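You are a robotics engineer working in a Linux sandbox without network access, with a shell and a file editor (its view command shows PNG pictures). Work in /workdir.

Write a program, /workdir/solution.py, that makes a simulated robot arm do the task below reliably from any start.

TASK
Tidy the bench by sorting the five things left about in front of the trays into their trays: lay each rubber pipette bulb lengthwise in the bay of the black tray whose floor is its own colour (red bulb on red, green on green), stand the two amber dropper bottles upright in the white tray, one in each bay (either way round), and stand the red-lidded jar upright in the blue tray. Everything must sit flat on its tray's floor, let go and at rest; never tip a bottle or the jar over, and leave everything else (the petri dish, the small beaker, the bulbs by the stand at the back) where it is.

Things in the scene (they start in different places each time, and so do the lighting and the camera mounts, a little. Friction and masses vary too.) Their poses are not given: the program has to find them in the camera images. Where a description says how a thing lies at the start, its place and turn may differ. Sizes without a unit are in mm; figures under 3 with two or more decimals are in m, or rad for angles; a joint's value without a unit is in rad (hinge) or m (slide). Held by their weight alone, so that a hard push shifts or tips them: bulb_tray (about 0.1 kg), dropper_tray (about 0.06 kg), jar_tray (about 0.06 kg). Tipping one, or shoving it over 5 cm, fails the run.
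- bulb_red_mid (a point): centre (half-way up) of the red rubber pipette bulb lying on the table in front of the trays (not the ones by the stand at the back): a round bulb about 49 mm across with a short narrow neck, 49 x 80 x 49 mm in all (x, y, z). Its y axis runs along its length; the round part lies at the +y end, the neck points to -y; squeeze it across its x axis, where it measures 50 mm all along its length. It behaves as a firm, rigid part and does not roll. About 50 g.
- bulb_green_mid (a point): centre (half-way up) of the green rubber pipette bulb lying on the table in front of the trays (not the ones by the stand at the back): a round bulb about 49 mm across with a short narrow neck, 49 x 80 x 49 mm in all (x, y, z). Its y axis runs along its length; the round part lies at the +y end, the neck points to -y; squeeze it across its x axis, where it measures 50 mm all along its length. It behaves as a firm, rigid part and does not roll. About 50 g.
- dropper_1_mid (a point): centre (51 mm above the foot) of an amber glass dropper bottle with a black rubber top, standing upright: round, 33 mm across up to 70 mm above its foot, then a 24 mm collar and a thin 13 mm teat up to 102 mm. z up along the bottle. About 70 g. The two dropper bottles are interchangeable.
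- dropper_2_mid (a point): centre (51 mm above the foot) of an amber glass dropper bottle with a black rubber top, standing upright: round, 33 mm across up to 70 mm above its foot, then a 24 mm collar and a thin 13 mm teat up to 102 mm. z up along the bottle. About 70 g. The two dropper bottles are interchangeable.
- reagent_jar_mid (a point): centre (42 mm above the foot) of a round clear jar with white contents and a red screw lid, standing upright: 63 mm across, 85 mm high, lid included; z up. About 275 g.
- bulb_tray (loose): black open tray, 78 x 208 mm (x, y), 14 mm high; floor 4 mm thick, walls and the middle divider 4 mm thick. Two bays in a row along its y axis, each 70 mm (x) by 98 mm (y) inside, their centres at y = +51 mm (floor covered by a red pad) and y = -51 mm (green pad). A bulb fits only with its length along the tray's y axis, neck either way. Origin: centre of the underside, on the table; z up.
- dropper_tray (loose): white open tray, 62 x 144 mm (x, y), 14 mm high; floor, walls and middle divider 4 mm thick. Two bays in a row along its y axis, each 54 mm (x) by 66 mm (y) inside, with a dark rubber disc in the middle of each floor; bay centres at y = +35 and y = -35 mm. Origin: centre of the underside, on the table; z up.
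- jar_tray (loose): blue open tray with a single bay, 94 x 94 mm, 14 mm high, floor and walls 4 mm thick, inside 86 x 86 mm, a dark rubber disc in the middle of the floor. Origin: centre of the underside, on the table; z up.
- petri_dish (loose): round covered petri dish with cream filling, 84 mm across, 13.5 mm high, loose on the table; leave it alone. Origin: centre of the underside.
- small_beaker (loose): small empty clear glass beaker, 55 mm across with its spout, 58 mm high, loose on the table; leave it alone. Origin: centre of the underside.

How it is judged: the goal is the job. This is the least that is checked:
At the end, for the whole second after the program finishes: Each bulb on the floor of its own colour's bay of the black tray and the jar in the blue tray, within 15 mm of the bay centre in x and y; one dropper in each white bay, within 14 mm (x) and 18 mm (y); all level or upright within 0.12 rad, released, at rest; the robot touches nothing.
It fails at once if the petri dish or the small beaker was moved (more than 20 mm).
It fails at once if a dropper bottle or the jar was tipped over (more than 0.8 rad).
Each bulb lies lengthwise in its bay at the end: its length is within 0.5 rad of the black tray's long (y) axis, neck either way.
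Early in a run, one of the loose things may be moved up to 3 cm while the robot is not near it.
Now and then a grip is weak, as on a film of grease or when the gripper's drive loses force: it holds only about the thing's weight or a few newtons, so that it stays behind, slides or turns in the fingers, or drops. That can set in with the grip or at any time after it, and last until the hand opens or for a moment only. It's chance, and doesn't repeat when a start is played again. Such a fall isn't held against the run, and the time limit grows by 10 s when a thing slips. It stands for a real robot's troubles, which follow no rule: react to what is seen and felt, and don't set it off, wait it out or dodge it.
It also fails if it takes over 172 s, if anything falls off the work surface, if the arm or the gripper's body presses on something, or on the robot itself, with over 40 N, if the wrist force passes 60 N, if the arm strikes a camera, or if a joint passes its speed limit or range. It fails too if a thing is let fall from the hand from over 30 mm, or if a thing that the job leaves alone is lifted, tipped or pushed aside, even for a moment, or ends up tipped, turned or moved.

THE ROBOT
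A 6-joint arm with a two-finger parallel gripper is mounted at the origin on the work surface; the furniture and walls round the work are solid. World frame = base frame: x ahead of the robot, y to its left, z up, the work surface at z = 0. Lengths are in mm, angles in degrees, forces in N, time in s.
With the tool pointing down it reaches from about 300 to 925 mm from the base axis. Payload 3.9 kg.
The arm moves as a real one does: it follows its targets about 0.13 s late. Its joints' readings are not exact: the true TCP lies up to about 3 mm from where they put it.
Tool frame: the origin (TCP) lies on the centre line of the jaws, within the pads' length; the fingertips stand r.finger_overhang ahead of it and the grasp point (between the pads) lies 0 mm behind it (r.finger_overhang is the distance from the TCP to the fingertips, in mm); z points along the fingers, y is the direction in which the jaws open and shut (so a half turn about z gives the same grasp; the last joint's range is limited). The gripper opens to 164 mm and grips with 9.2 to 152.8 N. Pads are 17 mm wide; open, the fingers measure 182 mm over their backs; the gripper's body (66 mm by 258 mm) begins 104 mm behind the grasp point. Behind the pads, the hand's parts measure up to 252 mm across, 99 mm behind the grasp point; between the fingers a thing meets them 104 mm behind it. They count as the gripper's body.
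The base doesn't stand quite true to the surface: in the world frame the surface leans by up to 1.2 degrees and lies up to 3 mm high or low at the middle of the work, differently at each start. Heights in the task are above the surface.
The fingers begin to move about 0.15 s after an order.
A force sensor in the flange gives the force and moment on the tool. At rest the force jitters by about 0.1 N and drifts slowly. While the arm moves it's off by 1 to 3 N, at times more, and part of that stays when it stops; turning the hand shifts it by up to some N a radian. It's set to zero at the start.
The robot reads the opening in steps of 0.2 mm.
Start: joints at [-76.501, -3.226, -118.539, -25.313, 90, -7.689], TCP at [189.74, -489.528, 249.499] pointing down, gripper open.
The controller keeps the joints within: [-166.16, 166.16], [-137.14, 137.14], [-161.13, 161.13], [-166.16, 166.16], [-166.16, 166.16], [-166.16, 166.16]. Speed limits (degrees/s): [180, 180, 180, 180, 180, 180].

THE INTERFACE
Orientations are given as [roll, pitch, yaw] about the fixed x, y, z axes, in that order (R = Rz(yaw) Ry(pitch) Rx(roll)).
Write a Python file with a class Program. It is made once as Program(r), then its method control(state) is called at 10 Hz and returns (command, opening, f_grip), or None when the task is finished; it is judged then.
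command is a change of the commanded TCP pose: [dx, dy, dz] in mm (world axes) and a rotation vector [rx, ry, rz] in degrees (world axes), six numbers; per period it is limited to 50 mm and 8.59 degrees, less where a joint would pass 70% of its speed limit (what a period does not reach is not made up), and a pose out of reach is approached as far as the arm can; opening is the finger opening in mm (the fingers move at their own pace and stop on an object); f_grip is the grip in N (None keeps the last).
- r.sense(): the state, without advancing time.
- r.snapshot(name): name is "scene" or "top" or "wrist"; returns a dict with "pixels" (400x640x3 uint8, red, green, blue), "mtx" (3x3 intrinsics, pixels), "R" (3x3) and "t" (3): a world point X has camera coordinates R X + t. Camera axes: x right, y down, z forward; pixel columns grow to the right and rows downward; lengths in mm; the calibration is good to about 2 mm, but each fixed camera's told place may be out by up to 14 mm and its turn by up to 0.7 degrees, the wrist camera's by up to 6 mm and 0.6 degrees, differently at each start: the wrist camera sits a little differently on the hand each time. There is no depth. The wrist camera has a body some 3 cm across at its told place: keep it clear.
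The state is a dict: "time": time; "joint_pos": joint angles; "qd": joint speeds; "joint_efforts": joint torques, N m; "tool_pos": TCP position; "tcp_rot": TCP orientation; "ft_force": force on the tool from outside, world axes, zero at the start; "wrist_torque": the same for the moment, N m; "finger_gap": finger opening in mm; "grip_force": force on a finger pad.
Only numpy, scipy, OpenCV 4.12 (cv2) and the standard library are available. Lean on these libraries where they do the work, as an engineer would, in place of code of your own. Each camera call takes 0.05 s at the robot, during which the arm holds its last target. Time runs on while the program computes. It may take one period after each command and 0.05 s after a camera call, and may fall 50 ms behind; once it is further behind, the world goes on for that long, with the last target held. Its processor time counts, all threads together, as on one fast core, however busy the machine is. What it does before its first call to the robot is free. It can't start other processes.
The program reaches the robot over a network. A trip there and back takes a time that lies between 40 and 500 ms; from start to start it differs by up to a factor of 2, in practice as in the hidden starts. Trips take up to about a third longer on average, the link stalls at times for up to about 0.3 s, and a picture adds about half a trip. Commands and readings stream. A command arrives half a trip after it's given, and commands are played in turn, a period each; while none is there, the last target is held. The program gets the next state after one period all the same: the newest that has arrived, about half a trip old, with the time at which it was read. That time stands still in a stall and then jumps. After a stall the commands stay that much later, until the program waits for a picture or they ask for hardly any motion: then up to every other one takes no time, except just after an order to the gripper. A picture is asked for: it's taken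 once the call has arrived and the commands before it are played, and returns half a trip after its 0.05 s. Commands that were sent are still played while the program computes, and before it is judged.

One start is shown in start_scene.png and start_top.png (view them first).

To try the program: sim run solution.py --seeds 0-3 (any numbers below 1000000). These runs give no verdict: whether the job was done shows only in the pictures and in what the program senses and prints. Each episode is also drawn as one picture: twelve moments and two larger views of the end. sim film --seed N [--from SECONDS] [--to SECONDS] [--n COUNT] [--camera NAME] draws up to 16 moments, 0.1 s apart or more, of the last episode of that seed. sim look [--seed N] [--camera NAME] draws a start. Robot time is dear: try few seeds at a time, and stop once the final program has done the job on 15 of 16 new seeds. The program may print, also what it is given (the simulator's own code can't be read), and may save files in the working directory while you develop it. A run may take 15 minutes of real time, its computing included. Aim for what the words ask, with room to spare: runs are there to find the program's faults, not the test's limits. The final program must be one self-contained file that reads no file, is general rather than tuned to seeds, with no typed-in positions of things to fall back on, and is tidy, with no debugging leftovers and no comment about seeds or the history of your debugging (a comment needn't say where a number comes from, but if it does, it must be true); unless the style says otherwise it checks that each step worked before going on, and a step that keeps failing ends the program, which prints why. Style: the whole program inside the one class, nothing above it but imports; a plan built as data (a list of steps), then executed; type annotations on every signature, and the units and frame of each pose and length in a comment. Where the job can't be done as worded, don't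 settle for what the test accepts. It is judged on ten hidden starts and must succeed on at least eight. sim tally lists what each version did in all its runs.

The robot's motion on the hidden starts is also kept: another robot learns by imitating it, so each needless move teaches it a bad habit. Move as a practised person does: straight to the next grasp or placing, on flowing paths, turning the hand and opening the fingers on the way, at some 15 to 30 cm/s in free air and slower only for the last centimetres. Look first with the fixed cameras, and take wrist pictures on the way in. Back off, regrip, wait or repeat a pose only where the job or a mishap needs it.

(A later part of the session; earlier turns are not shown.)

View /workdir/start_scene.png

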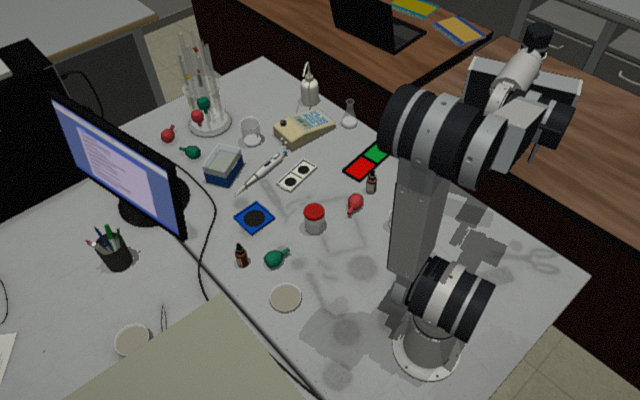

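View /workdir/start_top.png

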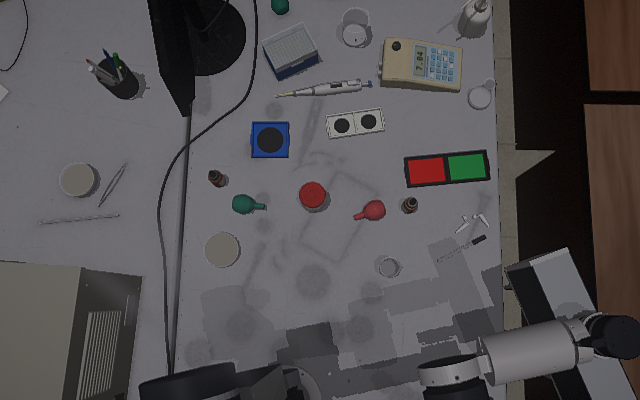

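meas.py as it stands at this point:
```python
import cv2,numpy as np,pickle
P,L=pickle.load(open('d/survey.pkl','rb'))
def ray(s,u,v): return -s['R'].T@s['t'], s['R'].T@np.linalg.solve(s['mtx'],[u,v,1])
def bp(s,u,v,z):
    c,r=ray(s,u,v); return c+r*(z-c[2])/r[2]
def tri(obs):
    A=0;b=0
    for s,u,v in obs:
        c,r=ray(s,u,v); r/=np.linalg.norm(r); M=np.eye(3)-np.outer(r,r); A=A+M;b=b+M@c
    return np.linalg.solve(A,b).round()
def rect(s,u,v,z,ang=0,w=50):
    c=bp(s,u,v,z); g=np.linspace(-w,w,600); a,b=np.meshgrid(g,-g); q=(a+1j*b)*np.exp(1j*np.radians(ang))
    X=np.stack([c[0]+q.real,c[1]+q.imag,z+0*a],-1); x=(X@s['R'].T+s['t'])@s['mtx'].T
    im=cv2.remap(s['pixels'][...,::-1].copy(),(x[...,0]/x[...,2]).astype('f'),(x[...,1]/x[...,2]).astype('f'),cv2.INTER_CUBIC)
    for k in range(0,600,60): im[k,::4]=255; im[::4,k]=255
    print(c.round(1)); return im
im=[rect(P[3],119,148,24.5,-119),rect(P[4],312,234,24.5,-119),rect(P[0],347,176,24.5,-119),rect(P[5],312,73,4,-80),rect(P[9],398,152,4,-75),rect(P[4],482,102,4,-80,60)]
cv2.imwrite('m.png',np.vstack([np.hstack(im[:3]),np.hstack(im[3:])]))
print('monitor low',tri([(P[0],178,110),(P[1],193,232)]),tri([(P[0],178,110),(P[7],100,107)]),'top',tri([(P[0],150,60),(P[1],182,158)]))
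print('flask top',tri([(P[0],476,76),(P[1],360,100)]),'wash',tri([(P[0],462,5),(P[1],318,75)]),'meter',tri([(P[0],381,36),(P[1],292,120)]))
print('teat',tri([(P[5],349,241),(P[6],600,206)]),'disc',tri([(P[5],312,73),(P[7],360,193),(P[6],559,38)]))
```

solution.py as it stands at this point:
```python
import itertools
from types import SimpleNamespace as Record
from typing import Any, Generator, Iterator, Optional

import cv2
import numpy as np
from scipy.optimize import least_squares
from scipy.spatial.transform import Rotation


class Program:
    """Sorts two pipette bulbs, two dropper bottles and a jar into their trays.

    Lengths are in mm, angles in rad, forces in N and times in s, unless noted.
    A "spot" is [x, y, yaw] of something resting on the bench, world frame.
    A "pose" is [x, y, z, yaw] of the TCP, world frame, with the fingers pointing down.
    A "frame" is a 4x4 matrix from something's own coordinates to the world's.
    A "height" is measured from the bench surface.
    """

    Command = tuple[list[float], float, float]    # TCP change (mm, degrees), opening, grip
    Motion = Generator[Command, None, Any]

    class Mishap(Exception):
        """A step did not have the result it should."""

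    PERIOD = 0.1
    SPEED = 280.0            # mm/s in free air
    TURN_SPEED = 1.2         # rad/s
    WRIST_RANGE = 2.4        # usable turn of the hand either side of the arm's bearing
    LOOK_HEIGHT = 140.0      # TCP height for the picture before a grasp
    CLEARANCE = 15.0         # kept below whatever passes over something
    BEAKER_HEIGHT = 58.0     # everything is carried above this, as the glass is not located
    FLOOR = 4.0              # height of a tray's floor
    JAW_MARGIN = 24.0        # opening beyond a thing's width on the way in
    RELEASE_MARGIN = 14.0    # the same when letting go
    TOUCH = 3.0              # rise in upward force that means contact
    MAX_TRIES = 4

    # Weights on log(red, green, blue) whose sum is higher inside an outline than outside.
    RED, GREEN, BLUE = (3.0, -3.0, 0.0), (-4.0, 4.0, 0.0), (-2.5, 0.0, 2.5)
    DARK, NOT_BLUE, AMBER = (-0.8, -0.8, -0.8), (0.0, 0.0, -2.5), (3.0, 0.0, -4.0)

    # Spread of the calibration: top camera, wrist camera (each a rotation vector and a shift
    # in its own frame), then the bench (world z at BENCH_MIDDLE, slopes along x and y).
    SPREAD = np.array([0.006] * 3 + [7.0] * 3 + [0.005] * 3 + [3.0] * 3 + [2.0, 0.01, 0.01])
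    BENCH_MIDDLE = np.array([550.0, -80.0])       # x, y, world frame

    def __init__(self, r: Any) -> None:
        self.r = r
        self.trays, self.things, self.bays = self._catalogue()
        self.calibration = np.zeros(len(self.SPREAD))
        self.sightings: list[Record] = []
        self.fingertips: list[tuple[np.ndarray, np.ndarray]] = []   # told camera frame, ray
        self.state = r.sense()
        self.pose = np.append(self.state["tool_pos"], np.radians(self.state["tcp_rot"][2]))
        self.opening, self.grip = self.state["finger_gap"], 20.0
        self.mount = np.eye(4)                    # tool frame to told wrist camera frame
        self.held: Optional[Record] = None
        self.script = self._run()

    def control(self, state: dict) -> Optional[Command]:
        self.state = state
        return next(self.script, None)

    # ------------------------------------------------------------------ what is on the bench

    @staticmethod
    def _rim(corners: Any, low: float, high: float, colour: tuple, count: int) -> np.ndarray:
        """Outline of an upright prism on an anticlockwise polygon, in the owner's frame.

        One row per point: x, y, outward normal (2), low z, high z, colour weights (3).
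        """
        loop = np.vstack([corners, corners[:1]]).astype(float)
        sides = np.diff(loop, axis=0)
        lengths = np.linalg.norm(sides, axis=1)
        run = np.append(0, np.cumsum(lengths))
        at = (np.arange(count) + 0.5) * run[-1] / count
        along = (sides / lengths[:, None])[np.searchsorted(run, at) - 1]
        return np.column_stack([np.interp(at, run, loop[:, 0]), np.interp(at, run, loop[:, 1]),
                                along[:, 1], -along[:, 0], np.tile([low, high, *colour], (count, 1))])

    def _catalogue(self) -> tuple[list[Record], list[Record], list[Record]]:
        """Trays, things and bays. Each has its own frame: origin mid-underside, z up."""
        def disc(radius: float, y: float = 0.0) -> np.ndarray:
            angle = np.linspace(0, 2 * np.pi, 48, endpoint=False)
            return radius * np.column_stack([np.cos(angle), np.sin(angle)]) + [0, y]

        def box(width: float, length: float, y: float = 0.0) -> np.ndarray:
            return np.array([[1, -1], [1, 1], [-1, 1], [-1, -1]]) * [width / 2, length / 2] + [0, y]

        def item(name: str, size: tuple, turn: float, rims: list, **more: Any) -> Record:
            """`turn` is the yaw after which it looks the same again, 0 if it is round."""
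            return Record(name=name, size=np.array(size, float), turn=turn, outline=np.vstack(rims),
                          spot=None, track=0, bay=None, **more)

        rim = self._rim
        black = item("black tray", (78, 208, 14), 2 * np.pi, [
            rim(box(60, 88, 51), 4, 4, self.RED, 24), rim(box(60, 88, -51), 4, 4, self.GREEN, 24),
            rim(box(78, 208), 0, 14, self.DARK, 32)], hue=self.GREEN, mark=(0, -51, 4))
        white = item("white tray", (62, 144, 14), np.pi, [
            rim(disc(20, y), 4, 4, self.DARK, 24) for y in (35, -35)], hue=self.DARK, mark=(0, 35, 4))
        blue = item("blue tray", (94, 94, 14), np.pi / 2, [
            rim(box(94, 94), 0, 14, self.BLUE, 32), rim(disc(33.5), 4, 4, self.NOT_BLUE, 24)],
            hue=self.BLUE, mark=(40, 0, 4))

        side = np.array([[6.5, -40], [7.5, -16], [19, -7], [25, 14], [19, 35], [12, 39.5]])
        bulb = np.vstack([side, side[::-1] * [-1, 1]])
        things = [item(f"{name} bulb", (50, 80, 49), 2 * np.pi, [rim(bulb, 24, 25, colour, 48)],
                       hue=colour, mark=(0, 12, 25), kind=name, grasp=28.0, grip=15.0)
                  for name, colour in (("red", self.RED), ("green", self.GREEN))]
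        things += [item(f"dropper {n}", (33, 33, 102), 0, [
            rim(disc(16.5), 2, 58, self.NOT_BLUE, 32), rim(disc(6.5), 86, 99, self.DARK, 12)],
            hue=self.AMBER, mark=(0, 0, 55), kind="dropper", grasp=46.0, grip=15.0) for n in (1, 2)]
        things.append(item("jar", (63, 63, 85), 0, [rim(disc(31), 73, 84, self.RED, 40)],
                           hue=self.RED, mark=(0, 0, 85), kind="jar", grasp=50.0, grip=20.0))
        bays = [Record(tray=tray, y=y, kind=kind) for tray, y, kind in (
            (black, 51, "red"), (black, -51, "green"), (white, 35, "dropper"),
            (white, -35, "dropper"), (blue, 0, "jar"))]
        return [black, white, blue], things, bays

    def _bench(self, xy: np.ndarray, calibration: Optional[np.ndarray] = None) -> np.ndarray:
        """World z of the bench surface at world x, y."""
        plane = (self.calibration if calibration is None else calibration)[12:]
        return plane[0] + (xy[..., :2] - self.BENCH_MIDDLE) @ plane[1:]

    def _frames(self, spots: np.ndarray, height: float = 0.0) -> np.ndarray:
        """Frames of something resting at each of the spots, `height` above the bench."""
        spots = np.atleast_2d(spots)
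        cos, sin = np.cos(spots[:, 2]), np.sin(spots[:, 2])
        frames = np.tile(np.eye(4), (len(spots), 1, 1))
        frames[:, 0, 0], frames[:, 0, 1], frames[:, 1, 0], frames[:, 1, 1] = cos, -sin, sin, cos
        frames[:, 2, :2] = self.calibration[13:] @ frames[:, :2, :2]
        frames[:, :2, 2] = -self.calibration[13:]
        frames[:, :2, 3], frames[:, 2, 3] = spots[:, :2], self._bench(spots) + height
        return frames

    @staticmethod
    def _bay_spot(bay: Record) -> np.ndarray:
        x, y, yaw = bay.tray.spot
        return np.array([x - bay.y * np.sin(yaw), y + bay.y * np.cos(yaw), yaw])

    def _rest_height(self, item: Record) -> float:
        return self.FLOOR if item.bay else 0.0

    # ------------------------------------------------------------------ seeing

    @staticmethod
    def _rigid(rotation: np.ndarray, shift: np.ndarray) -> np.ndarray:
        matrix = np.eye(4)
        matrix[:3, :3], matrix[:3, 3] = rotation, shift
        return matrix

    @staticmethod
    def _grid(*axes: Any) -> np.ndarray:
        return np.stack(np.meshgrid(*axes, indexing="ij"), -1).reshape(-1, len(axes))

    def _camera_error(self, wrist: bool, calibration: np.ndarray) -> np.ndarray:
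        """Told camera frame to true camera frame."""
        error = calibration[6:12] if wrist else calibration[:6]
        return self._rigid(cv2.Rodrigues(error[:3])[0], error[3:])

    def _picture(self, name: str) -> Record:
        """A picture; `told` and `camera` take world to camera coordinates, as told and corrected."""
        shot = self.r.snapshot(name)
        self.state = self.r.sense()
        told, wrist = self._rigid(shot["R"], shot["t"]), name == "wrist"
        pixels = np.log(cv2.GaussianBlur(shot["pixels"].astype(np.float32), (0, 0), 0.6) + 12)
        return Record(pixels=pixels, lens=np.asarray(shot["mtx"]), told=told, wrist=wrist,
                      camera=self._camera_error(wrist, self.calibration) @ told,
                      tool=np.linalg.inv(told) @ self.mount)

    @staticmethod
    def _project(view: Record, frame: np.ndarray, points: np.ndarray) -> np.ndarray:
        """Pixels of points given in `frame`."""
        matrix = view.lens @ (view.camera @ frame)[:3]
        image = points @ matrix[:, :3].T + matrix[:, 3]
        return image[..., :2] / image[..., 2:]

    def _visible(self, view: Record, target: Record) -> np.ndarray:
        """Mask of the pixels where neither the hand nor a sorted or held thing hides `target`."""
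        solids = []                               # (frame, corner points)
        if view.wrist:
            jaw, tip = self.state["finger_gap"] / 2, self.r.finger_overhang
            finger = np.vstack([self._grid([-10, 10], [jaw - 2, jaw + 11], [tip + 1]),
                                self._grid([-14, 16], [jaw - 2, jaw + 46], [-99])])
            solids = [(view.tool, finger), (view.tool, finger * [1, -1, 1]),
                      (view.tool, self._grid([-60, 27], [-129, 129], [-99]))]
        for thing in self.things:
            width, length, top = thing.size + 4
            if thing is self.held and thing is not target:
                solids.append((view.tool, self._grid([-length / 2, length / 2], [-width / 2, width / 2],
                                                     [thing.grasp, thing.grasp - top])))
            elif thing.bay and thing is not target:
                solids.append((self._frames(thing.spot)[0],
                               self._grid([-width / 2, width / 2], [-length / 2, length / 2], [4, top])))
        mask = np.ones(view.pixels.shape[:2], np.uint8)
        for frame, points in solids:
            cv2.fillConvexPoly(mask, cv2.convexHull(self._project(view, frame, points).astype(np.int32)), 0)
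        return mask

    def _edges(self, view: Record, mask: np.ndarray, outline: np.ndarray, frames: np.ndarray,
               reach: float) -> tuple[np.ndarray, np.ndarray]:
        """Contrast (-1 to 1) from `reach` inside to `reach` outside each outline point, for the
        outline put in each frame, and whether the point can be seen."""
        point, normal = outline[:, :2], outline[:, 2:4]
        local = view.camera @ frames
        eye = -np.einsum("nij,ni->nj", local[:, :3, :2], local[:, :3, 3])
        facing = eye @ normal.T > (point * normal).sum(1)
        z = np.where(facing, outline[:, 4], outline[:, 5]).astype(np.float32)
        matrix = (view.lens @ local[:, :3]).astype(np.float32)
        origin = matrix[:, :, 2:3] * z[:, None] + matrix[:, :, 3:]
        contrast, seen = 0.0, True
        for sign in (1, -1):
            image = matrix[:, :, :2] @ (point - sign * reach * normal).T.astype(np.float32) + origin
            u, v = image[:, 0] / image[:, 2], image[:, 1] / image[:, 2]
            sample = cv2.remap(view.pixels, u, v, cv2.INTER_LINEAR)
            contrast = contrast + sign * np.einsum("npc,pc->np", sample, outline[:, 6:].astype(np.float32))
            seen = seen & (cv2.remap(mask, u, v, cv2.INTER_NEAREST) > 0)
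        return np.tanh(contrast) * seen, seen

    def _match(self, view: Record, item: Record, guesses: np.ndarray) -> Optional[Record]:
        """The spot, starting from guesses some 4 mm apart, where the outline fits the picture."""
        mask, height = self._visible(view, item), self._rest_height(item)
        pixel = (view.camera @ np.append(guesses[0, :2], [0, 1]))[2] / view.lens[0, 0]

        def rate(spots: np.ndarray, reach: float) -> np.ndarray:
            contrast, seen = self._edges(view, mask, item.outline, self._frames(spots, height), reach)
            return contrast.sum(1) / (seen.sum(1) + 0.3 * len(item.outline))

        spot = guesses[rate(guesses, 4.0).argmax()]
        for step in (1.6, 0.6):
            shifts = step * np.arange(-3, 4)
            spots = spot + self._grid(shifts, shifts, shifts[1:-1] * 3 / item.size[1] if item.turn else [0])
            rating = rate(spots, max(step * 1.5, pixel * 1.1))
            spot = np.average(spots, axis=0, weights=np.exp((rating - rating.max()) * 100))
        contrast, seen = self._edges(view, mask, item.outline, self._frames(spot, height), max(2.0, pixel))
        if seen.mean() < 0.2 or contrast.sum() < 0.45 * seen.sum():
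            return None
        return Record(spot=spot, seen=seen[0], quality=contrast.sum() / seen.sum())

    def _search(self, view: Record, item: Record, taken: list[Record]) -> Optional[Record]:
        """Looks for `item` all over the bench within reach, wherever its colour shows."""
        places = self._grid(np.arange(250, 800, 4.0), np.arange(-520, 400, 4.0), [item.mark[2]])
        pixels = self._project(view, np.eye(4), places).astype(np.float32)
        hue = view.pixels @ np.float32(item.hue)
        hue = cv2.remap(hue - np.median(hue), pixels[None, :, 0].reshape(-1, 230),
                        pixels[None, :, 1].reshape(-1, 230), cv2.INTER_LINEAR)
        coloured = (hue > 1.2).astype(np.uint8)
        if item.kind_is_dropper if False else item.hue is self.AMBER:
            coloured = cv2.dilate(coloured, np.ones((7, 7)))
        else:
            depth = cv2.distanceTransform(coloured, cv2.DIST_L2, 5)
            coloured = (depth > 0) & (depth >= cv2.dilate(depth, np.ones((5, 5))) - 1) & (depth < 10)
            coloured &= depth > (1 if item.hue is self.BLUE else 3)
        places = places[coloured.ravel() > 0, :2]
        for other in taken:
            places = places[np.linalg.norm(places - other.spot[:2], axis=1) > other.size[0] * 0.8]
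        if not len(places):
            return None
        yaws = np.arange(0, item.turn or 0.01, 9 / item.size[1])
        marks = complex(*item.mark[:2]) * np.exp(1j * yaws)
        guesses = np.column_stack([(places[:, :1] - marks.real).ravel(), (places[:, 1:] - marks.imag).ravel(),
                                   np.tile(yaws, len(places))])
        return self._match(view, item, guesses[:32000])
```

```bash
cd /workdir; python3 - <<'E'
s=open('solution.py').read()
s=s[:s.index('    def _search(')]
s=s.replace('hue=self.GREEN, mark=(0, -51, 4))','hue=self.GREEN, mark=(0, -51, 4, 30))').replace('mark=(0, 35, 4)','mark=(0, 35, 4, 20)').replace('hue=self.BLUE, mark=(40, 0, 4)','hue=self.DARK, mark=(0, 0, 4, 33)').replace('mark=(0, 12, 25)','mark=(0, 12, 25, 24)').replace('mark=(0, 0, 55)','mark=(0, 0, 55, 0)').replace('mark=(0, 0, 85)','mark=(0, 0, 85, 31)')
s=s.replace('''"""`turn` is the yaw after which it looks the same again, 0 if it is round."""''','''"""`turn` is the yaw after which it looks the same again, 0 if it is round. `mark` is a
            patch of colour `hue` on it: x, y, z and inner radius, 0 if it is only speckled."""''')
s+='''    def _search(self, view: Record, item: Record, taken: list[Record]) -> Optional[Record]:
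        """Looks for `item` all over the bench in reach, wherever a patch like its mark shows."""
        *mark, height, radius = item.mark
        xs, ys = np.arange(240, 800, 4.0), np.arange(-540, 400, 4.0)      # world frame
        places = self._grid(xs, ys, [height])
        pixels = self._project(view, np.eye(4), places).astype(np.float32).reshape(len(xs), len(ys), 2)
        hue = cv2.remap(view.pixels, pixels, None, cv2.INTER_LINEAR) @ np.float32(item.hue)
        patch = (hue - np.median(hue) > 1.7).astype(np.uint8)
        if radius:
            depth = 4 * cv2.distanceTransform(patch, cv2.DIST_L2, 5)
            likely = (abs(depth - radius) < 9) & (depth > cv2.dilate(depth, np.ones((5, 5))) - 4.5)
        else:
            likely = cv2.dilate(patch, np.ones((9, 9))) > 0
        places = places[likely.ravel(), :2]
        for other in taken:
            places = places[np.linalg.norm(places - other.spot[:2], axis=1) > other.size[0] * 0.9]
        if not len(places):
            return None
        yaws = np.arange(0, item.turn or 0.01, 9 / item.size[1])
        centres = (places @ [1, 1j])[:, None] - complex(*mark) * np.exp(1j * yaws)
        guesses = np.column_stack([centres.real.ravel(), centres.imag.ravel(), np.tile(yaws, len(places))])
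        return self._match(view, item, guesses[::1 + len(guesses) // 30000])

    def _follow(self, view: Record, item: Record, radius: float) -> Optional[Record]:
        """Looks for `item` within `radius` of where it is thought to be."""
        shifts = np.arange(-radius, radius + 1, 4.0)
        moves = self._grid(shifts, shifts, np.array([0, -9, 9]) / item.size[1] if item.turn else [0])
        return self._match(view, item, item.spot + moves[np.hypot(*moves.T[:2]) <= radius])

    def _note(self, view: Record, item: Record, match: Record) -> None:
        """Keeps a match as the camera ray through the middle of the part that was seen."""
        if item.turn and item.spot is not None:   # keep a symmetric tray's bays numbered alike
            match.spot[2] = item.spot[2] + self._wrap(match.spot[2] - item.spot[2], item.turn)
        item.spot = match.spot
        rows, height = item.outline[match.seen], self._rest_height(item)
        middle = np.append(rows[:, :2].mean(0), rows[:, 4:6].mean())
        point = self._frames(match.spot, height)[0] @ np.append(middle, 1)
        self.sightings.append(Record(
            item=item, track=item.track, wrist=view.wrist, to_world=np.linalg.inv(view.told),
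            ray=(view.camera @ point)[:3], height=middle[2] + height,
            offset=point[:2] - match.spot[:2], spread=1.5 / match.seen.mean()))

    def _places(self, calibration: np.ndarray) -> np.ndarray:
        """World x, y of the item in each sighting, were this the calibration."""
        undo = np.linalg.inv([self._camera_error(wrist, calibration) for wrist in (False, True)])
        to_world = (np.array([s.to_world for s in self.sightings])
                    @ undo[[int(s.wrist) for s in self.sightings]])
        eye = to_world[:, :3, 3]
        ray = np.einsum("nij,nj->ni", to_world[:, :3, :3], [s.ray for s in self.sightings])
        drop = self._bench(eye, calibration) + [s.height for s in self.sightings] - eye[:, 2]
        length = drop / (ray[:, 2] - ray[:, :2] @ calibration[13:])
        return eye[:, :2] + length[:, None] * ray[:, :2] - [s.offset for s in self.sightings]

    def _calibrate(self) -> None:
        """Fits both cameras and the bench plane so that all sightings of an item agree and the
        fingertips show where they are. The robust loss discounts an item that was moved."""
        seen = self.sightings
        first, second = np.array([(i, j) for i, j in itertools.combinations(range(len(seen)), 2)
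                                  if seen[i].item is seen[j].item and seen[i].track == seen[j].track],
                                 int).reshape(-1, 2).T
        spread = np.array([s.spread for s in seen])
        spread = np.hypot(spread[first], spread[second])[:, None]

        def residuals(scaled: np.ndarray) -> np.ndarray:
            calibration = scaled * self.SPREAD
            places, error = self._places(calibration), self._camera_error(True, calibration)
            tips = [(error @ tip)[:2] - (error @ tip)[2] * ray[:2] / ray[2] for tip, ray in self.fingertips]
            return np.concatenate([((places[first] - places[second]) / spread).ravel(),
                                   np.ravel(tips) / 0.3, scaled])

        def loss(squares: np.ndarray) -> np.ndarray:
            rho = np.array([squares, np.ones_like(squares), np.zeros_like(squares)])
            root = np.sqrt(1 + squares[:2 * len(first)])
            rho[:2, :len(root)] = 2 * (root - 1), 1 / root
            return rho

        fit = least_squares(residuals, self.calibration / self.SPREAD, loss=loss, ftol=1e-3, max_nfev=12)
        self.calibration = fit.x * self.SPREAD
        places = self._places(self.calibration)
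        for sighting, place in zip(seen, places):
            if sighting.track == sighting.item.track:
                sighting.item.spot = np.append(place, sighting.item.spot[2])

    def _sight_fingertips(self) -> None:
        """Finds the pads' front corners in a wrist picture, which ties that camera to the hand."""
        view = self._picture("wrist")
        tool = self._rigid(Rotation.from_euler("xyz", self.state["tcp_rot"], degrees=True).as_matrix(),
                           self.state["tool_pos"])
        self.mount = view.told @ tool
        jaw, tip = self.state["finger_gap"] / 2, self.r.finger_overhang
        everywhere = np.ones(view.pixels.shape[:2], np.uint8)
        for side in (1, -1):
            outline = np.array(                   # tool frame, about the corner
                [[x, 0, 0, -side, 0, 0, *self.DARK] for x in np.linspace(-15, -2, 8)]
                + [[0, side * y, 1, 0, 0, 0, *self.DARK] for y in np.linspace(1, 7, 8)])
            corner = np.array([8.5, side * jaw, tip, 1])
            found = corner
            for step, reach in ((0.8, 1.2), (0.1, 0.6)):
                corners = found + step * self._grid(range(-12, 13), range(-12, 13), [0], [0])
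                frames = np.tile(tool, (len(corners), 1, 1))
                frames[:, :, 3] = corners @ tool.T
                rating = self._edges(view, everywhere, outline, frames, reach)[0].mean(1)
                found = corners[rating.argmax()]
            if rating.max() > 0.4:
                self.fingertips.append((self.mount @ corner, (self.mount @ found)[:3]))

    def _survey(self) -> list[Record]:
        """Finds the trays and the unsorted things with the top camera; returns those not found."""
        view, missing = self._picture("top"), []
        taken = [thing for thing in self.things if thing.bay]
        for item in self.trays + [thing for thing in self.things if not thing.bay]:
            match = self._search(view, item, taken if item in self.things else [])
            if match:
                item.track += 1
                self._note(view, item, match)
                taken += [item] if item in self.things else []
            else:
                missing.append(item)
        return missing

    def _look(self, target: Record) -> Record:
        """Takes a wrist picture and updates `target` and whatever else shows well in it."""
        view = self._picture("wrist")
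        settled = any(s.wrist for s in self.sightings)
        found = False
        for item in self.trays + self.things:
            u, v = self._project(view, self._frames(item.spot)[0], np.array([0, 0, item.size[2] / 2]))
            if item is target or (90 < u < 550 and 20 < v < 250 and item is not self.held):
                match = self._follow(view, item, 40 if settled else 56)
                if match and (item is target or match.seen.mean() > 0.6):
                    self._note(view, item, match)
                    found |= item is target
        self._calibrate()
        if not found:
            raise self.Mishap(f"the {target.name} is not where it was")
        return view

    # ------------------------------------------------------------------ moving

    @staticmethod
    def _wrap(angle: Any, turn: float = 2 * np.pi) -> Any:
        return (angle + turn / 2) % turn - turn / 2

    def _step(self, pose: np.ndarray) -> Command:
        change, self.pose = pose - self.pose, pose
        return [*change[:3], 0.0, 0.0, np.degrees(change[3])], self.opening, self.grip

    def _stroke(self, change: Any, speed: float, delay: int = 0) -> np.ndarray:
        """Pose changes, one per period, that speed up, cruise and slow down again."""
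        change = np.asarray(change, float)
        cruise = max(np.linalg.norm(change[:3]) / speed, abs(change[3]) / self.TURN_SPEED) / self.PERIOD
        shares = np.convolve(np.ones(max(1, int(np.ceil(cruise)))), [1, 2, 2, 1])
        return np.outer(np.pad(shares / shares.sum(), (delay, 0)), change)

    def _blend(self, *strokes: np.ndarray) -> np.ndarray:
        """The poses that result from playing strokes on top of each other."""
        count = max(map(len, strokes))
        return self.pose + np.cumsum(sum(np.pad(s, ((0, count - len(s)), (0, 0))) for s in strokes), axis=0)

    def _check_hold(self) -> None:
        if self.held and self.state["finger_gap"] < self.held.size[0] - 4:
            raise self.Mishap(f"the {self.held.name} slipped from the fingers")

    def _tallest(self, start: np.ndarray, end: np.ndarray, reach: float) -> float:
        """Height of the tallest loose thing within `reach` of the line between two world points."""
        line = np.linspace(start[:2], end[:2], 30)
        return max([self.BEAKER_HEIGHT] + [
            thing.size[2] + self._rest_height(thing) for thing in self.things if thing is not self.held
            and np.linalg.norm(line - thing.spot[:2], axis=1).min() < reach + thing.size[1] / 2])

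    def _travel(self, xy: np.ndarray, yaw: float, height: float, opening: float) -> Motion:
        """Rises clear of what stands around, and sweeps over to `height` or more above world `xy`."""
        below = self.held.grasp if self.held else self.r.finger_overhang
        start = self.pose
        free = max(self._tallest(start, start, 80) + below,
                   self.held.size[2] + self.r.finger_overhang if self.held else 0) + self._bench(start)
        z = max(height, self._tallest(start, xy, 80) + below + self.CLEARANCE) + self._bench(xy)
        across = np.append(xy - start[:2], [min(z - start[2], 0), yaw - start[3]])
        rise = self._stroke([0, 0, max(z - start[2], 0), 0], self.SPEED)
        delay = int(np.sum(start[2] + np.cumsum(rise[:-2, 2]) < free))
        for count, pose in enumerate(self._blend(rise, self._stroke(across, self.SPEED, delay))):
            self._check_hold()
            if count > delay:
                self.opening = opening
            yield self._step(pose)

    def _descent(self, goal: np.ndarray, lined_up: float) -> np.ndarray:
        """Poses down to pose `goal`, slow at the end and over it from world z `lined_up` down."""
        change = goal - self.pose
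        across = self._stroke(change * [1, 1, 0, 1], self.SPEED / 2)
        down = self._stroke([0, 0, change[2] + 8, 0], self.SPEED * 0.8)
        early = np.sum(self.pose[2] + np.cumsum(down[:, 2]) > lined_up)
        near = np.sum(np.linalg.norm(change[:2] - np.cumsum(across[:, :2], axis=0), axis=1) > 4)
        down = np.pad(down, ((max(0, near - early), 0), (0, 0)))
        return self._blend(across, down, self._stroke([0, 0, -8, 0], 80, len(down) - 2))

    def _wait(self, done: Any, periods: int) -> Motion:
        """Holds still until `done()`; returns whether that came in time."""
        for _ in range(periods):
            if done():
                return True
            yield self._step(self.pose)
        return done()

    # ------------------------------------------------------------------ planning

    def _crowding(self, thing: Record, xy: np.ndarray, yaws: np.ndarray, others: list[Record]) -> np.ndarray:
        """How far (mm) the others reach into the room that the open fingers need, for each yaw."""
        reach = (thing.size[0] + self.JAW_MARGIN) / 2 + 20
        backs = xy @ [1, 1j] + np.outer(np.exp(1j * yaws), [1j * reach, -1j * reach])
        room = [abs(backs - other.spot[:2] @ [1, 1j]).min(1) - other.size[1] / 2
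                for other in others if other is not thing]
        return np.maximum(0, 25 - np.min(room + [np.full(len(yaws), np.inf)], axis=0))

    def _hand_yaw(self, thing: Record, spot: np.ndarray, goal: Optional[np.ndarray] = None) -> float:
        """The yaw to hold `thing` with at `spot`: little turning, now and on to `goal`, and room."""
        bearing = np.arctan2(spot[1], spot[0])
        if thing.turn:
            turns = self._wrap(spot[2] + np.array([0.5, -0.5]) * np.pi - bearing)
        else:
            turns = np.linspace(-1.6, 1.6, 33)
        yaws = bearing + turns
        cost = ((yaws - self.pose[3]) ** 2 + (0.3 if thing.turn else 1.5) * turns ** 2
                + 100 * (abs(turns) > self.WRIST_RANGE)
                + 0.3 * self._crowding(thing, spot[:2], yaws, self.things))
        return yaws[cost.argmin()]

    def _plan(self) -> list[Record]:
        """The steps that are left, in the order with the least travel and the most finger room."""
        loose = [thing for thing in self.things if not thing.bay]
        bays = [bay for bay in self.bays if not any(thing.bay is bay for thing in self.things)]
        yaws = {t.name: np.array([t.spot[2] + np.pi / 2]) if t.turn else np.linspace(0, np.pi, 12) for t in loose}
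        blocks = {(a.name, b.name): self._crowding(a, a.spot[:2], yaws[a.name], [b]).min()
                  for a in loose for b in loose}
        pairings = [list(zip(loose, order)) for order in itertools.permutations(bays)
                    if all(thing.kind == bay.kind for thing, bay in zip(loose, order))]

        def effort(jobs: tuple) -> float:
            route = [self.pose[:2]] + [s[:2] for thing, bay in jobs for s in (thing.spot, self._bay_spot(bay))]
            return (np.linalg.norm(np.diff(route, axis=0), axis=1).sum()
                    + 30 * sum(blocks[a.name, b.name] for (a, _), (b, _) in itertools.combinations(jobs, 2)))

        jobs = min((order for pairs in pairings for order in itertools.permutations(pairs)), key=effort)
        steps = [Record(action=action, thing=thing, bay=bay) for thing, bay in jobs
                 for action in (self._reach, self._grasp, self._carry, self._set_down)]
        return steps + [Record(action=self._inspect, thing=None, bay=None)]

    # ------------------------------------------------------------------ the steps

    def _reach(self, step: Record) -> Motion:
        thing = step.thing
        yield from self._travel(thing.spot[:2], self._hand_yaw(thing, thing.spot), self.LOOK_HEIGHT,
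                                thing.size[0] + self.JAW_MARGIN)
        self._look(thing)

    def _grasp(self, step: Record) -> Motion:
        thing, yaw = step.thing, self.pose[3]
        if thing.turn:
            yaw += self._wrap(thing.spot[2] + np.pi / 2 - yaw, np.pi)
        centre = (self._frames(thing.spot, self._rest_height(thing))[0] @ [0, 0, thing.grasp, 1])[:3]
        top = centre[2] - thing.grasp + thing.size[2] + self.r.finger_overhang
        for pose in self._descent(np.append(centre, yaw), top + 5):
            yield self._step(pose)
        self.opening, self.grip = 0.0, thing.grip
        yield from self._wait(lambda: self.state["grip_force"] > 0.6 * thing.grip
                              or self.state["finger_gap"] < thing.size[0] - 6, 20)
        if abs(self.state["finger_gap"] - thing.size[0]) > 5:
            raise self.Mishap(f"the fingers did not close on the {thing.name}")
        self.held, thing.track = thing, thing.track + 1

    def _carry(self, step: Record) -> Motion:
        spot = self._bay_spot(step.bay)
        yield from self._travel(spot[:2], self._hand_yaw(step.thing, spot), 0.0, 0.0)
        self._look(step.bay.tray)
        self._check_hold()

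    def _set_down(self, step: Record) -> Motion:
        thing, spot, yaw = step.thing, self._bay_spot(step.bay), self.pose[3]
        if thing.turn:
            yaw += self._wrap(spot[2] + np.pi / 2 - yaw, np.pi)
        goal = np.append((self._frames(spot, self.FLOOR)[0] @ [0, 0, thing.grasp, 1])[:3], yaw)
        path = self._descent(goal + [0, 0, 2, 0], goal[2] + 30)
        creep = path[-1] - np.outer(np.arange(1, 15), [0, 0, 0.9, 0])
        forces = []
        for pose in np.vstack([path, creep]):
            self._check_hold()
            forces.append(self.state["ft_force"][2])
            if forces[-1] > np.median(forces) + self.TOUCH:
                break
            yield self._step(pose)
        else:
            raise self.Mishap(f"the {thing.name} did not meet the floor of the {step.bay.tray.name}")
        self.held, self.opening = None, thing.size[0] + self.RELEASE_MARGIN
        thing.bay, thing.spot = step.bay, np.append(spot[:2], thing.spot[2] + yaw - self.grasp_yaw)
        yield self._step(np.array([*self.pose[:2], max(self.pose[2], self.state["tool_pos"][2] - 0.5), yaw]))
        if not (yield from self._wait(lambda: self.state["finger_gap"] > thing.size[0] + 4, 20)):
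            raise self.Mishap(f"the fingers did not let go of the {thing.name}")

    def _inspect(self, step: Record) -> Motion:
        bearing = np.arctan2(self.pose[1], self.pose[0])
        yield from self._travel(self.pose[:2] * 400 / np.linalg.norm(self.pose[:2]), self.pose[3], 200, self.opening)
        view = self._picture("top")
        for thing in self.things:
            match = self._follow(view, thing, 12)
            print(thing.name, match and (match.spot - self._bay_spot(thing.bay), match.quality))

    def _run(self) -> Iterator[Command]:
        missing = self._survey()
        if missing:
            print("Stopped: cannot find", [item.name for item in missing])
            return
        self._sight_fingertips()
        self._calibrate()
        try:
            for step in self._plan():
                yield from step.action(step)
        except self.Mishap as mishap:
            print("Stopped:", mishap)
            yield from self._wait(lambda: False, 10)
'''
s=s.replace("        self.held, thing.track = thing, thing.track + 1\n","        self.held, thing.track, self.grasp_yaw = thing, thing.track + 1, yaw\n")
open('solution.py','w').write(s)
E
cat > off.py <<'E'
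import pickle,cv2,numpy as np,time,importlib,sys
from solution import Program
np.set_printoptions(precision=2,suppress=True,linewidth=170)
class Fake:
    finger_overhang=11.0
    def __init__(s,p): s.p=p
    def sense(s): return s.p['st']
    def snapshot(s,n): return s.p
def draw(pr,view,pix,items,k=2):
    im=cv2.resize(pix[...,::-1],None,fx=k,fy=k,interpolation=cv2.INTER_CUBIC)
    view.camera=pr._camera_error(view.wrist,pr.calibration)@view.told
    for it in items:
        if it.spot is None or it is pr.held: continue
        F=pr._frames(it.spot,pr._rest_height(it))[0]; o=it.outline
        eye=np.linalg.inv(view.camera@F)[:2,3]; z=np.where(((eye-o[:,:2])*o[:,2:4]).sum(1)>0,o[:,4],o[:,5])
        for q in pr._project(view,F,np.c_[o[:,:2],z]): cv2.circle(im,tuple(int(a) for a in np.round((q+.5)*k-.5)),1,(0,255,255),-1)
    m=cv2.resize(pr._visible(view,None),None,fx=k,fy=k); cv2.drawContours(im,cv2.findContours(m,cv2.RETR_LIST,1)[0],-1,(255,0,255))
    return im
if __name__=='__main__':
    P,L=pickle.load(open('d/survey.pkl','rb'))
    r=Fake(P[0]); pr=Program(r)
    om=pr._match
    def m(v,it,g):
        t=time.process_time(); x=om(v,it,g); print('  ',it.name,len(g),x and (x.spot,round(float(x.quality),2),x.seen.mean().round(2)),round(time.process_time()-t,3)); return x
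    pr._match=m
    print(pr._survey()); r.p=P[2]; pr._sight_fingertips(); print([(a[:3]-b) for a,b in pr.fingertips]); pr._calibrate(); ims=[]
    for p,t in zip(P[3:10],[pr.things[1],pr.things[0],pr.things[2],pr.things[4],pr.trays[2],pr.trays[0],pr.trays[1]]):
        r.p=p; t0=time.process_time()
        try: pr._look(t)
        except Exception as e: print(e)
        print(pr.calibration*np.where(pr.SPREAD<1,57.3,1),time.process_time()-t0)
        ims.append(draw(pr,pr._picture('wrist'),p['pixels'],pr.trays+pr.things)[:600])
    r.p=P[0]; ims.append(draw(pr,pr._picture('top'),P[0]['pixels'],pr.trays+pr.things,4)[350:950,700:1980])
    cv2.imwrite('m.png',np.vstack([np.hstack(ims[i:i+2]) for i in (0,2,4,6)]))
    t0=time.process_time();print([(s.thing.name,s.bay.y) for s in pr._plan()[:-1:4]],time.process_time()-t0)
E
OMP_NUM_THREADS=1 python3 off.py
```

View /workdir/m.png

```text
   black tray 5110 (array([ 662.78, -158.43,    0.16]), 1.0, np.float64(1.0)) 0.051
   white tray 4896 (array([ 563.27, -364.43,    0.32]), 0.99, np.float64(1.0)) 0.024
   blue tray 2312 (array([610.36,  82.37,   0.19]), 0.99, np.float64(1.0)) 0.014
   red bulb 2464 (array([ 513.52, -140.49,    4.11]), 0.97, np.float64(1.0)) 0.009
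   green bulb 1848 (array([ 394.95, -294.78,    5.22]), 0.99, np.float64(1.0)) 0.006
   dropper 1 4598 (array([493.51,  52.55,   0.  ]), 0.95, np.float64(1.0)) 0.02
   dropper 2 4427 (array([476.56, 138.6 ,   0.  ]), 0.96, np.float64(1.0)) 0.021
   jar 28 (array([388.22, 218.03,   0.  ]), 1.0, np.float64(1.0)) 0.001
[]
[array([ 3.5 , -3.5 , -0.84]), array([ 5.3 , -4.66, -1.11])]
   red bulb 1839 (array([ 527.01, -157.64,    4.14]), 0.89, np.float64(1.0)) 0.007
   green bulb 1839 (array([ 406.63, -313.01,    5.22]), 0.9, np.float64(0.75)) 0.006
[-0.31 -0.4   0.   -6.99  5.35  1.56 -0.11 -0.18 -0.29 -3.49  3.34 -1.58 -0.13  0.    0.01] 0.024247448000000005
   black tray 951 (array([ 677.41, -176.56,    0.15]), 0.94, np.float64(0.94)) 0.006
   red bulb 951 (array([ 525.9 , -157.42,    4.09]), 0.92, np.float64(1.0)) 0.004
[-0.33 -0.41 -0.03 -6.96  5.25  2.33 -0.11 -0.18 -0.28 -3.46  3.36 -1.62  0.15 -0.02 -0.03] 0.01858675300000001
   blue tray 951 (array([623.66,  66.56,   0.19]), 0.97, np.float64(0.98)) 0.005
   dropper 1 317 (array([507.02,  37.46,   0.  ]), 0.68, np.float64(0.82)) 0.002
   dropper 2 317 (array([489.8 , 124.18,   0.  ]), 0.73, np.float64(0.3)) 0.002
[-0.32 -0.4  -0.04 -6.77  5.33  3.64 -0.12 -0.19 -0.28 -3.44  3.33 -1.6  -0.06  0.01 -0.07] 0.016168539000000037
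   dropper 2 317 (array([488.63, 124.92,   0.  ]), 0.71, np.float64(1.0)) 0.002
   jar 317 (array([398.52, 203.13,   0.  ]), 0.97, np.float64(0.6)) 0.002
[-0.32 -0.4   0.02 -6.7   4.88  5.27 -0.11 -0.2  -0.28 -3.38  3.35 -1.59 -0.27 -0.01 -0.08] 0.011748093000000015
   blue tray 951 (array([623.8 ,  67.18,   0.18]), 0.96, np.float64(0.89)) 0.005
[-0.33 -0.4   0.03 -6.75  4.85  5.41 -0.11 -0.21 -0.27 -3.36  3.34 -1.58 -0.34 -0.03 -0.1 ] 0.013236904999999966
   black tray 951 (array([ 677.68, -175.6 ,    0.15]), 0.98, np.float64(0.4)) 0.006
[-0.33 -0.4   0.03 -6.73  4.82  5.5  -0.12 -0.2  -0.27 -3.39  3.33 -1.58 -0.34 -0.04 -0.09] 0.01284289500000002
   black tray 951 (array([ 678.75, -178.85,    0.15]), 0.99, np.float64(0.94)) 0.006
   white tray 951 (array([ 577.21, -384.03,    0.33]), 0.98, np.float64(0.92)) 0.004
[-0.33 -0.42 -0.02 -6.44  4.56  6.44 -0.06 -0.23 -0.25 -3.24  3.57 -1.56 -1.06 -0.35  0.07] 0.01994942199999994
[('green bulb', -51), ('dropper 1', 35), ('red bulb', 51), ('jar', 0), ('dropper 2', -35)] 0.0073219680000000675
```

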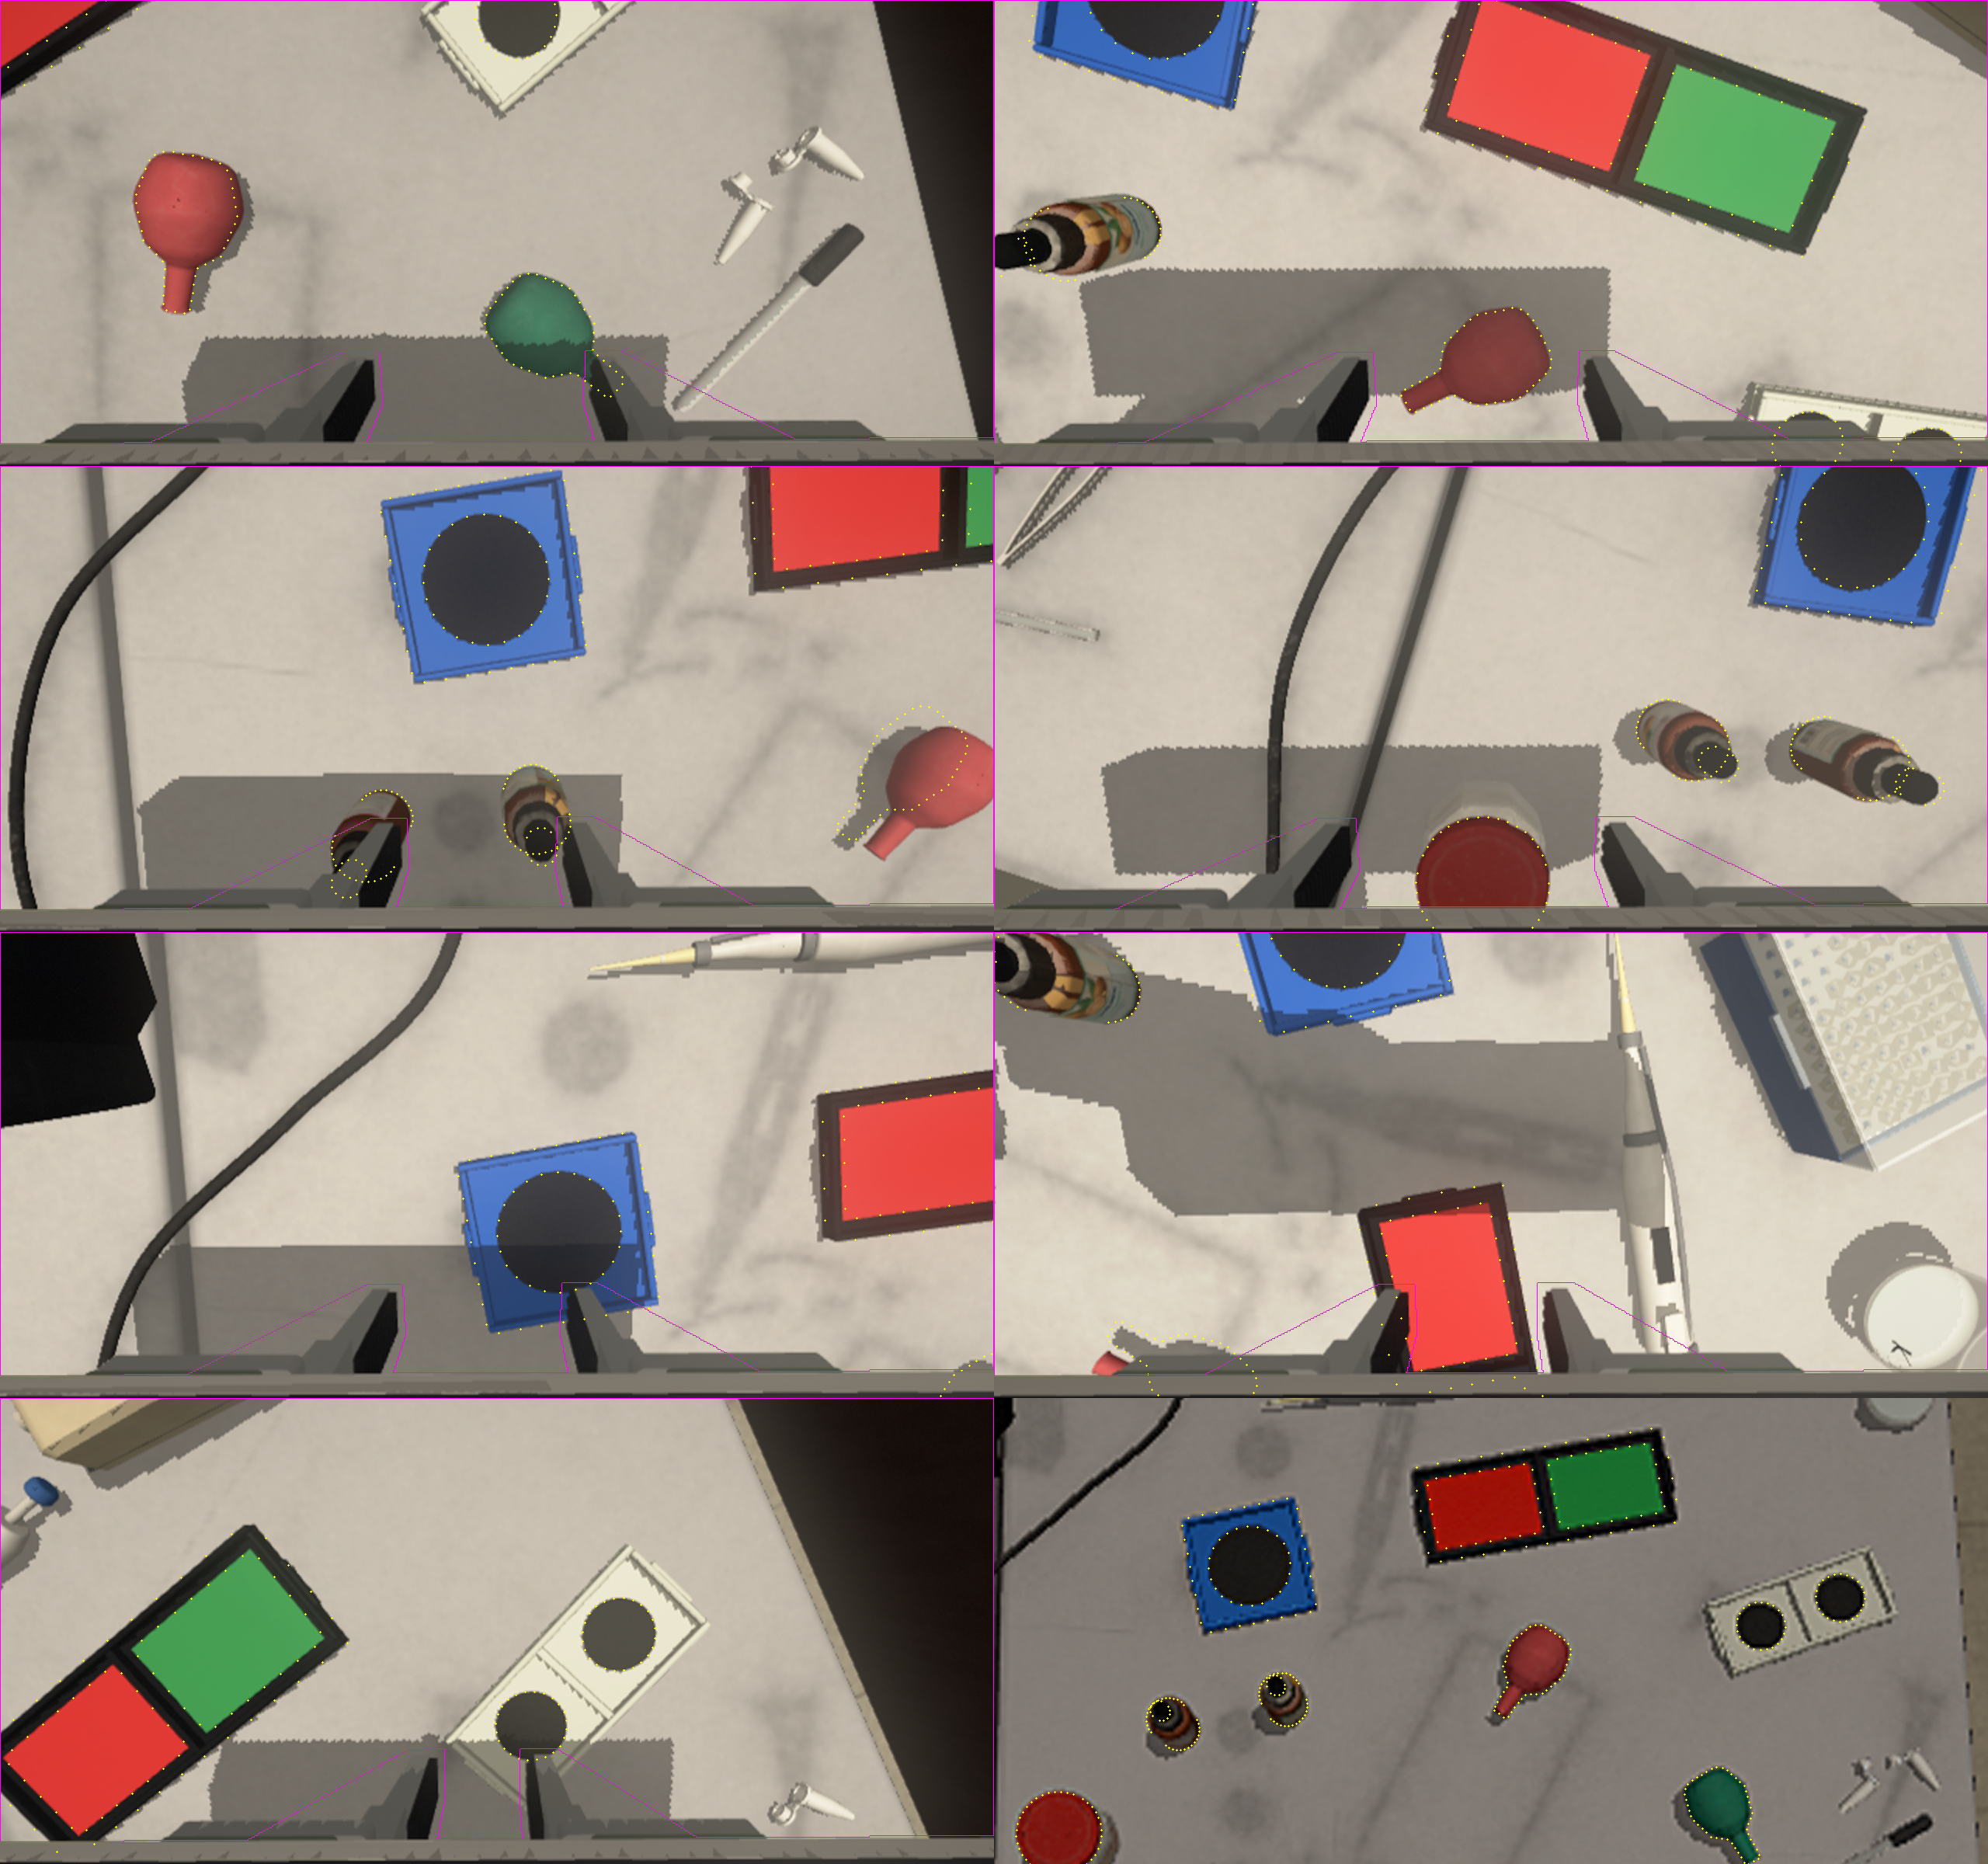

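```bash
cd /workdir; sed -i 's/rim(disc(16.5), 2, 58, self.NOT_BLUE, 32), rim(disc(6.5), 86, 99, self.DARK, 12)/rim(disc(16.5), 2, 56, self.NOT_BLUE, 32), rim(disc(6.5), 88, 101, self.DARK, 16)/; s/self._grid(\[-60, 27\], \[-129, 129\], \[-99\])/self._grid([-60, 31], [-129, 129], [-99])/' solution.py
cat > wrap.txt <<'E'


import pickle, time, os
np.set_printoptions(precision=1, suppress=True, linewidth=170)
_Base = Program
class _R:
    def __init__(s, r): s.r = r; s.finger_overhang = r.finger_overhang; s.pics = []
    def sense(s): return s.r.sense()
    def snapshot(s, n):
        d = s.r.snapshot(n); s.pics.append(dict(d, name=n, st=s.r.sense())); return d
class Program(_Base):
    def __init__(s, r):
        s.log = []; s.ev = []; super().__init__(_R(r))
    def _match(s, v, it, g):
        x = super()._match(v, it, g)
        s.r.pics[-1].setdefault('m', []).append((it.name, x and x.spot.copy(), x and round(float(x.quality), 2), x and round(float(x.seen.mean()), 2)))
        s.r.pics[-1].update(cal=s.calibration.copy(), held=s.held and s.held.name, mount=s.mount, items={i.name: (None if i.spot is None else i.spot.copy(), bool(i.bay)) for i in s.trays + s.things})
        return x
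    def control(s, st):
        c = super().control(st)
        fr = s.script.gi_yieldfrom.gi_code.co_name if s.script.gi_yieldfrom is not None and hasattr(s.script.gi_yieldfrom, 'gi_code') else ''
        s.log.append((st, s.pose.copy(), s.opening, fr, s.held and s.held.name, len(s.r.pics)))
        if c is None:
            tag = int(s.r.pics[0]['pixels'].sum()) % 100000
            print('tag', tag, 'tips', [(a[:3] - b)[:2] for a, b in s.fingertips], 'cal', s.calibration * np.where(s.SPREAD < 1, 57.3, 1))
            pickle.dump((s.r.pics, s.log), open(f'd/r{tag}.pkl', 'wb'))
        return c
E
cat > go.sh <<'E'
cat solution.py wrap.txt > dev.py; sim run dev.py --seeds $1
E
bash go.sh 1-2
```

```text
seed 1: ran (41.38 s, 0.12 s of it while the program computed)
  peaks (forces smoothed over 0.04 s; joint_speed as a share of its limit): {'wrist_N': 16.81, 'joint_speed': 0.53}
  printed:
    red bulb (array([ 9.8, -3.9,  2.9]), np.float64(0.52692977587382))
    green bulb (array([ 5.8, 10.7,  6.6]), np.float64(0.5002840360005697))
    dropper 1 (array([-2.1, -0.9, -0.3]), np.float64(0.877337376276652))
    dropper 2 (array([-2. ,  1. , -0.8]), np.float64(0.9075778325398763))
    jar (array([ 1.1, -0.5,  0.1]), np.float64(0.9971447944641113))
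    tag 53509 tips [array([ 3.5, -3.5]), array([ 5.3, -4.8])] cal [-0.3 -0.4  0.  -7.4  4.7  8.3 -0.1 -0.1 -0.3 -3.8  3.5 -1.6 -0.4 -0.3 -0.3]
seed 2: ran (37.21 s, 0.13 s of it while the program computed)
  peaks (forces smoothed over 0.04 s; joint_speed as a share of its limit): {'wrist_N': 25.82, 'joint_speed': 0.41}
  printed:
    red bulb None
    green bulb (array([8.4, 6.9, 0.2]), np.float64(0.6360655228296915))
    dropper 1 (array([-1.1,  2.9, -2.6]), np.float64(0.9650654792785645))
    dropper 2 None
    jar (array([2.2, 0.8, 0. ]), np.float64(0.9977453231811524))
    tag 39389 tips [array([-1.4, -5.6]), array([-0.4, -4.9])] cal [ 0.2 -0.   0.5 -1.8 -3.8 -3.3 -0.2 -0.   0.3  1.   4.3 -0.2  0.6 -0.1  0.3]
seed 1 drawn, picture: /workdir/pics/film_5_1.png
seed 2 drawn, picture: /workdir/pics/film_5_2.png
2 run
```

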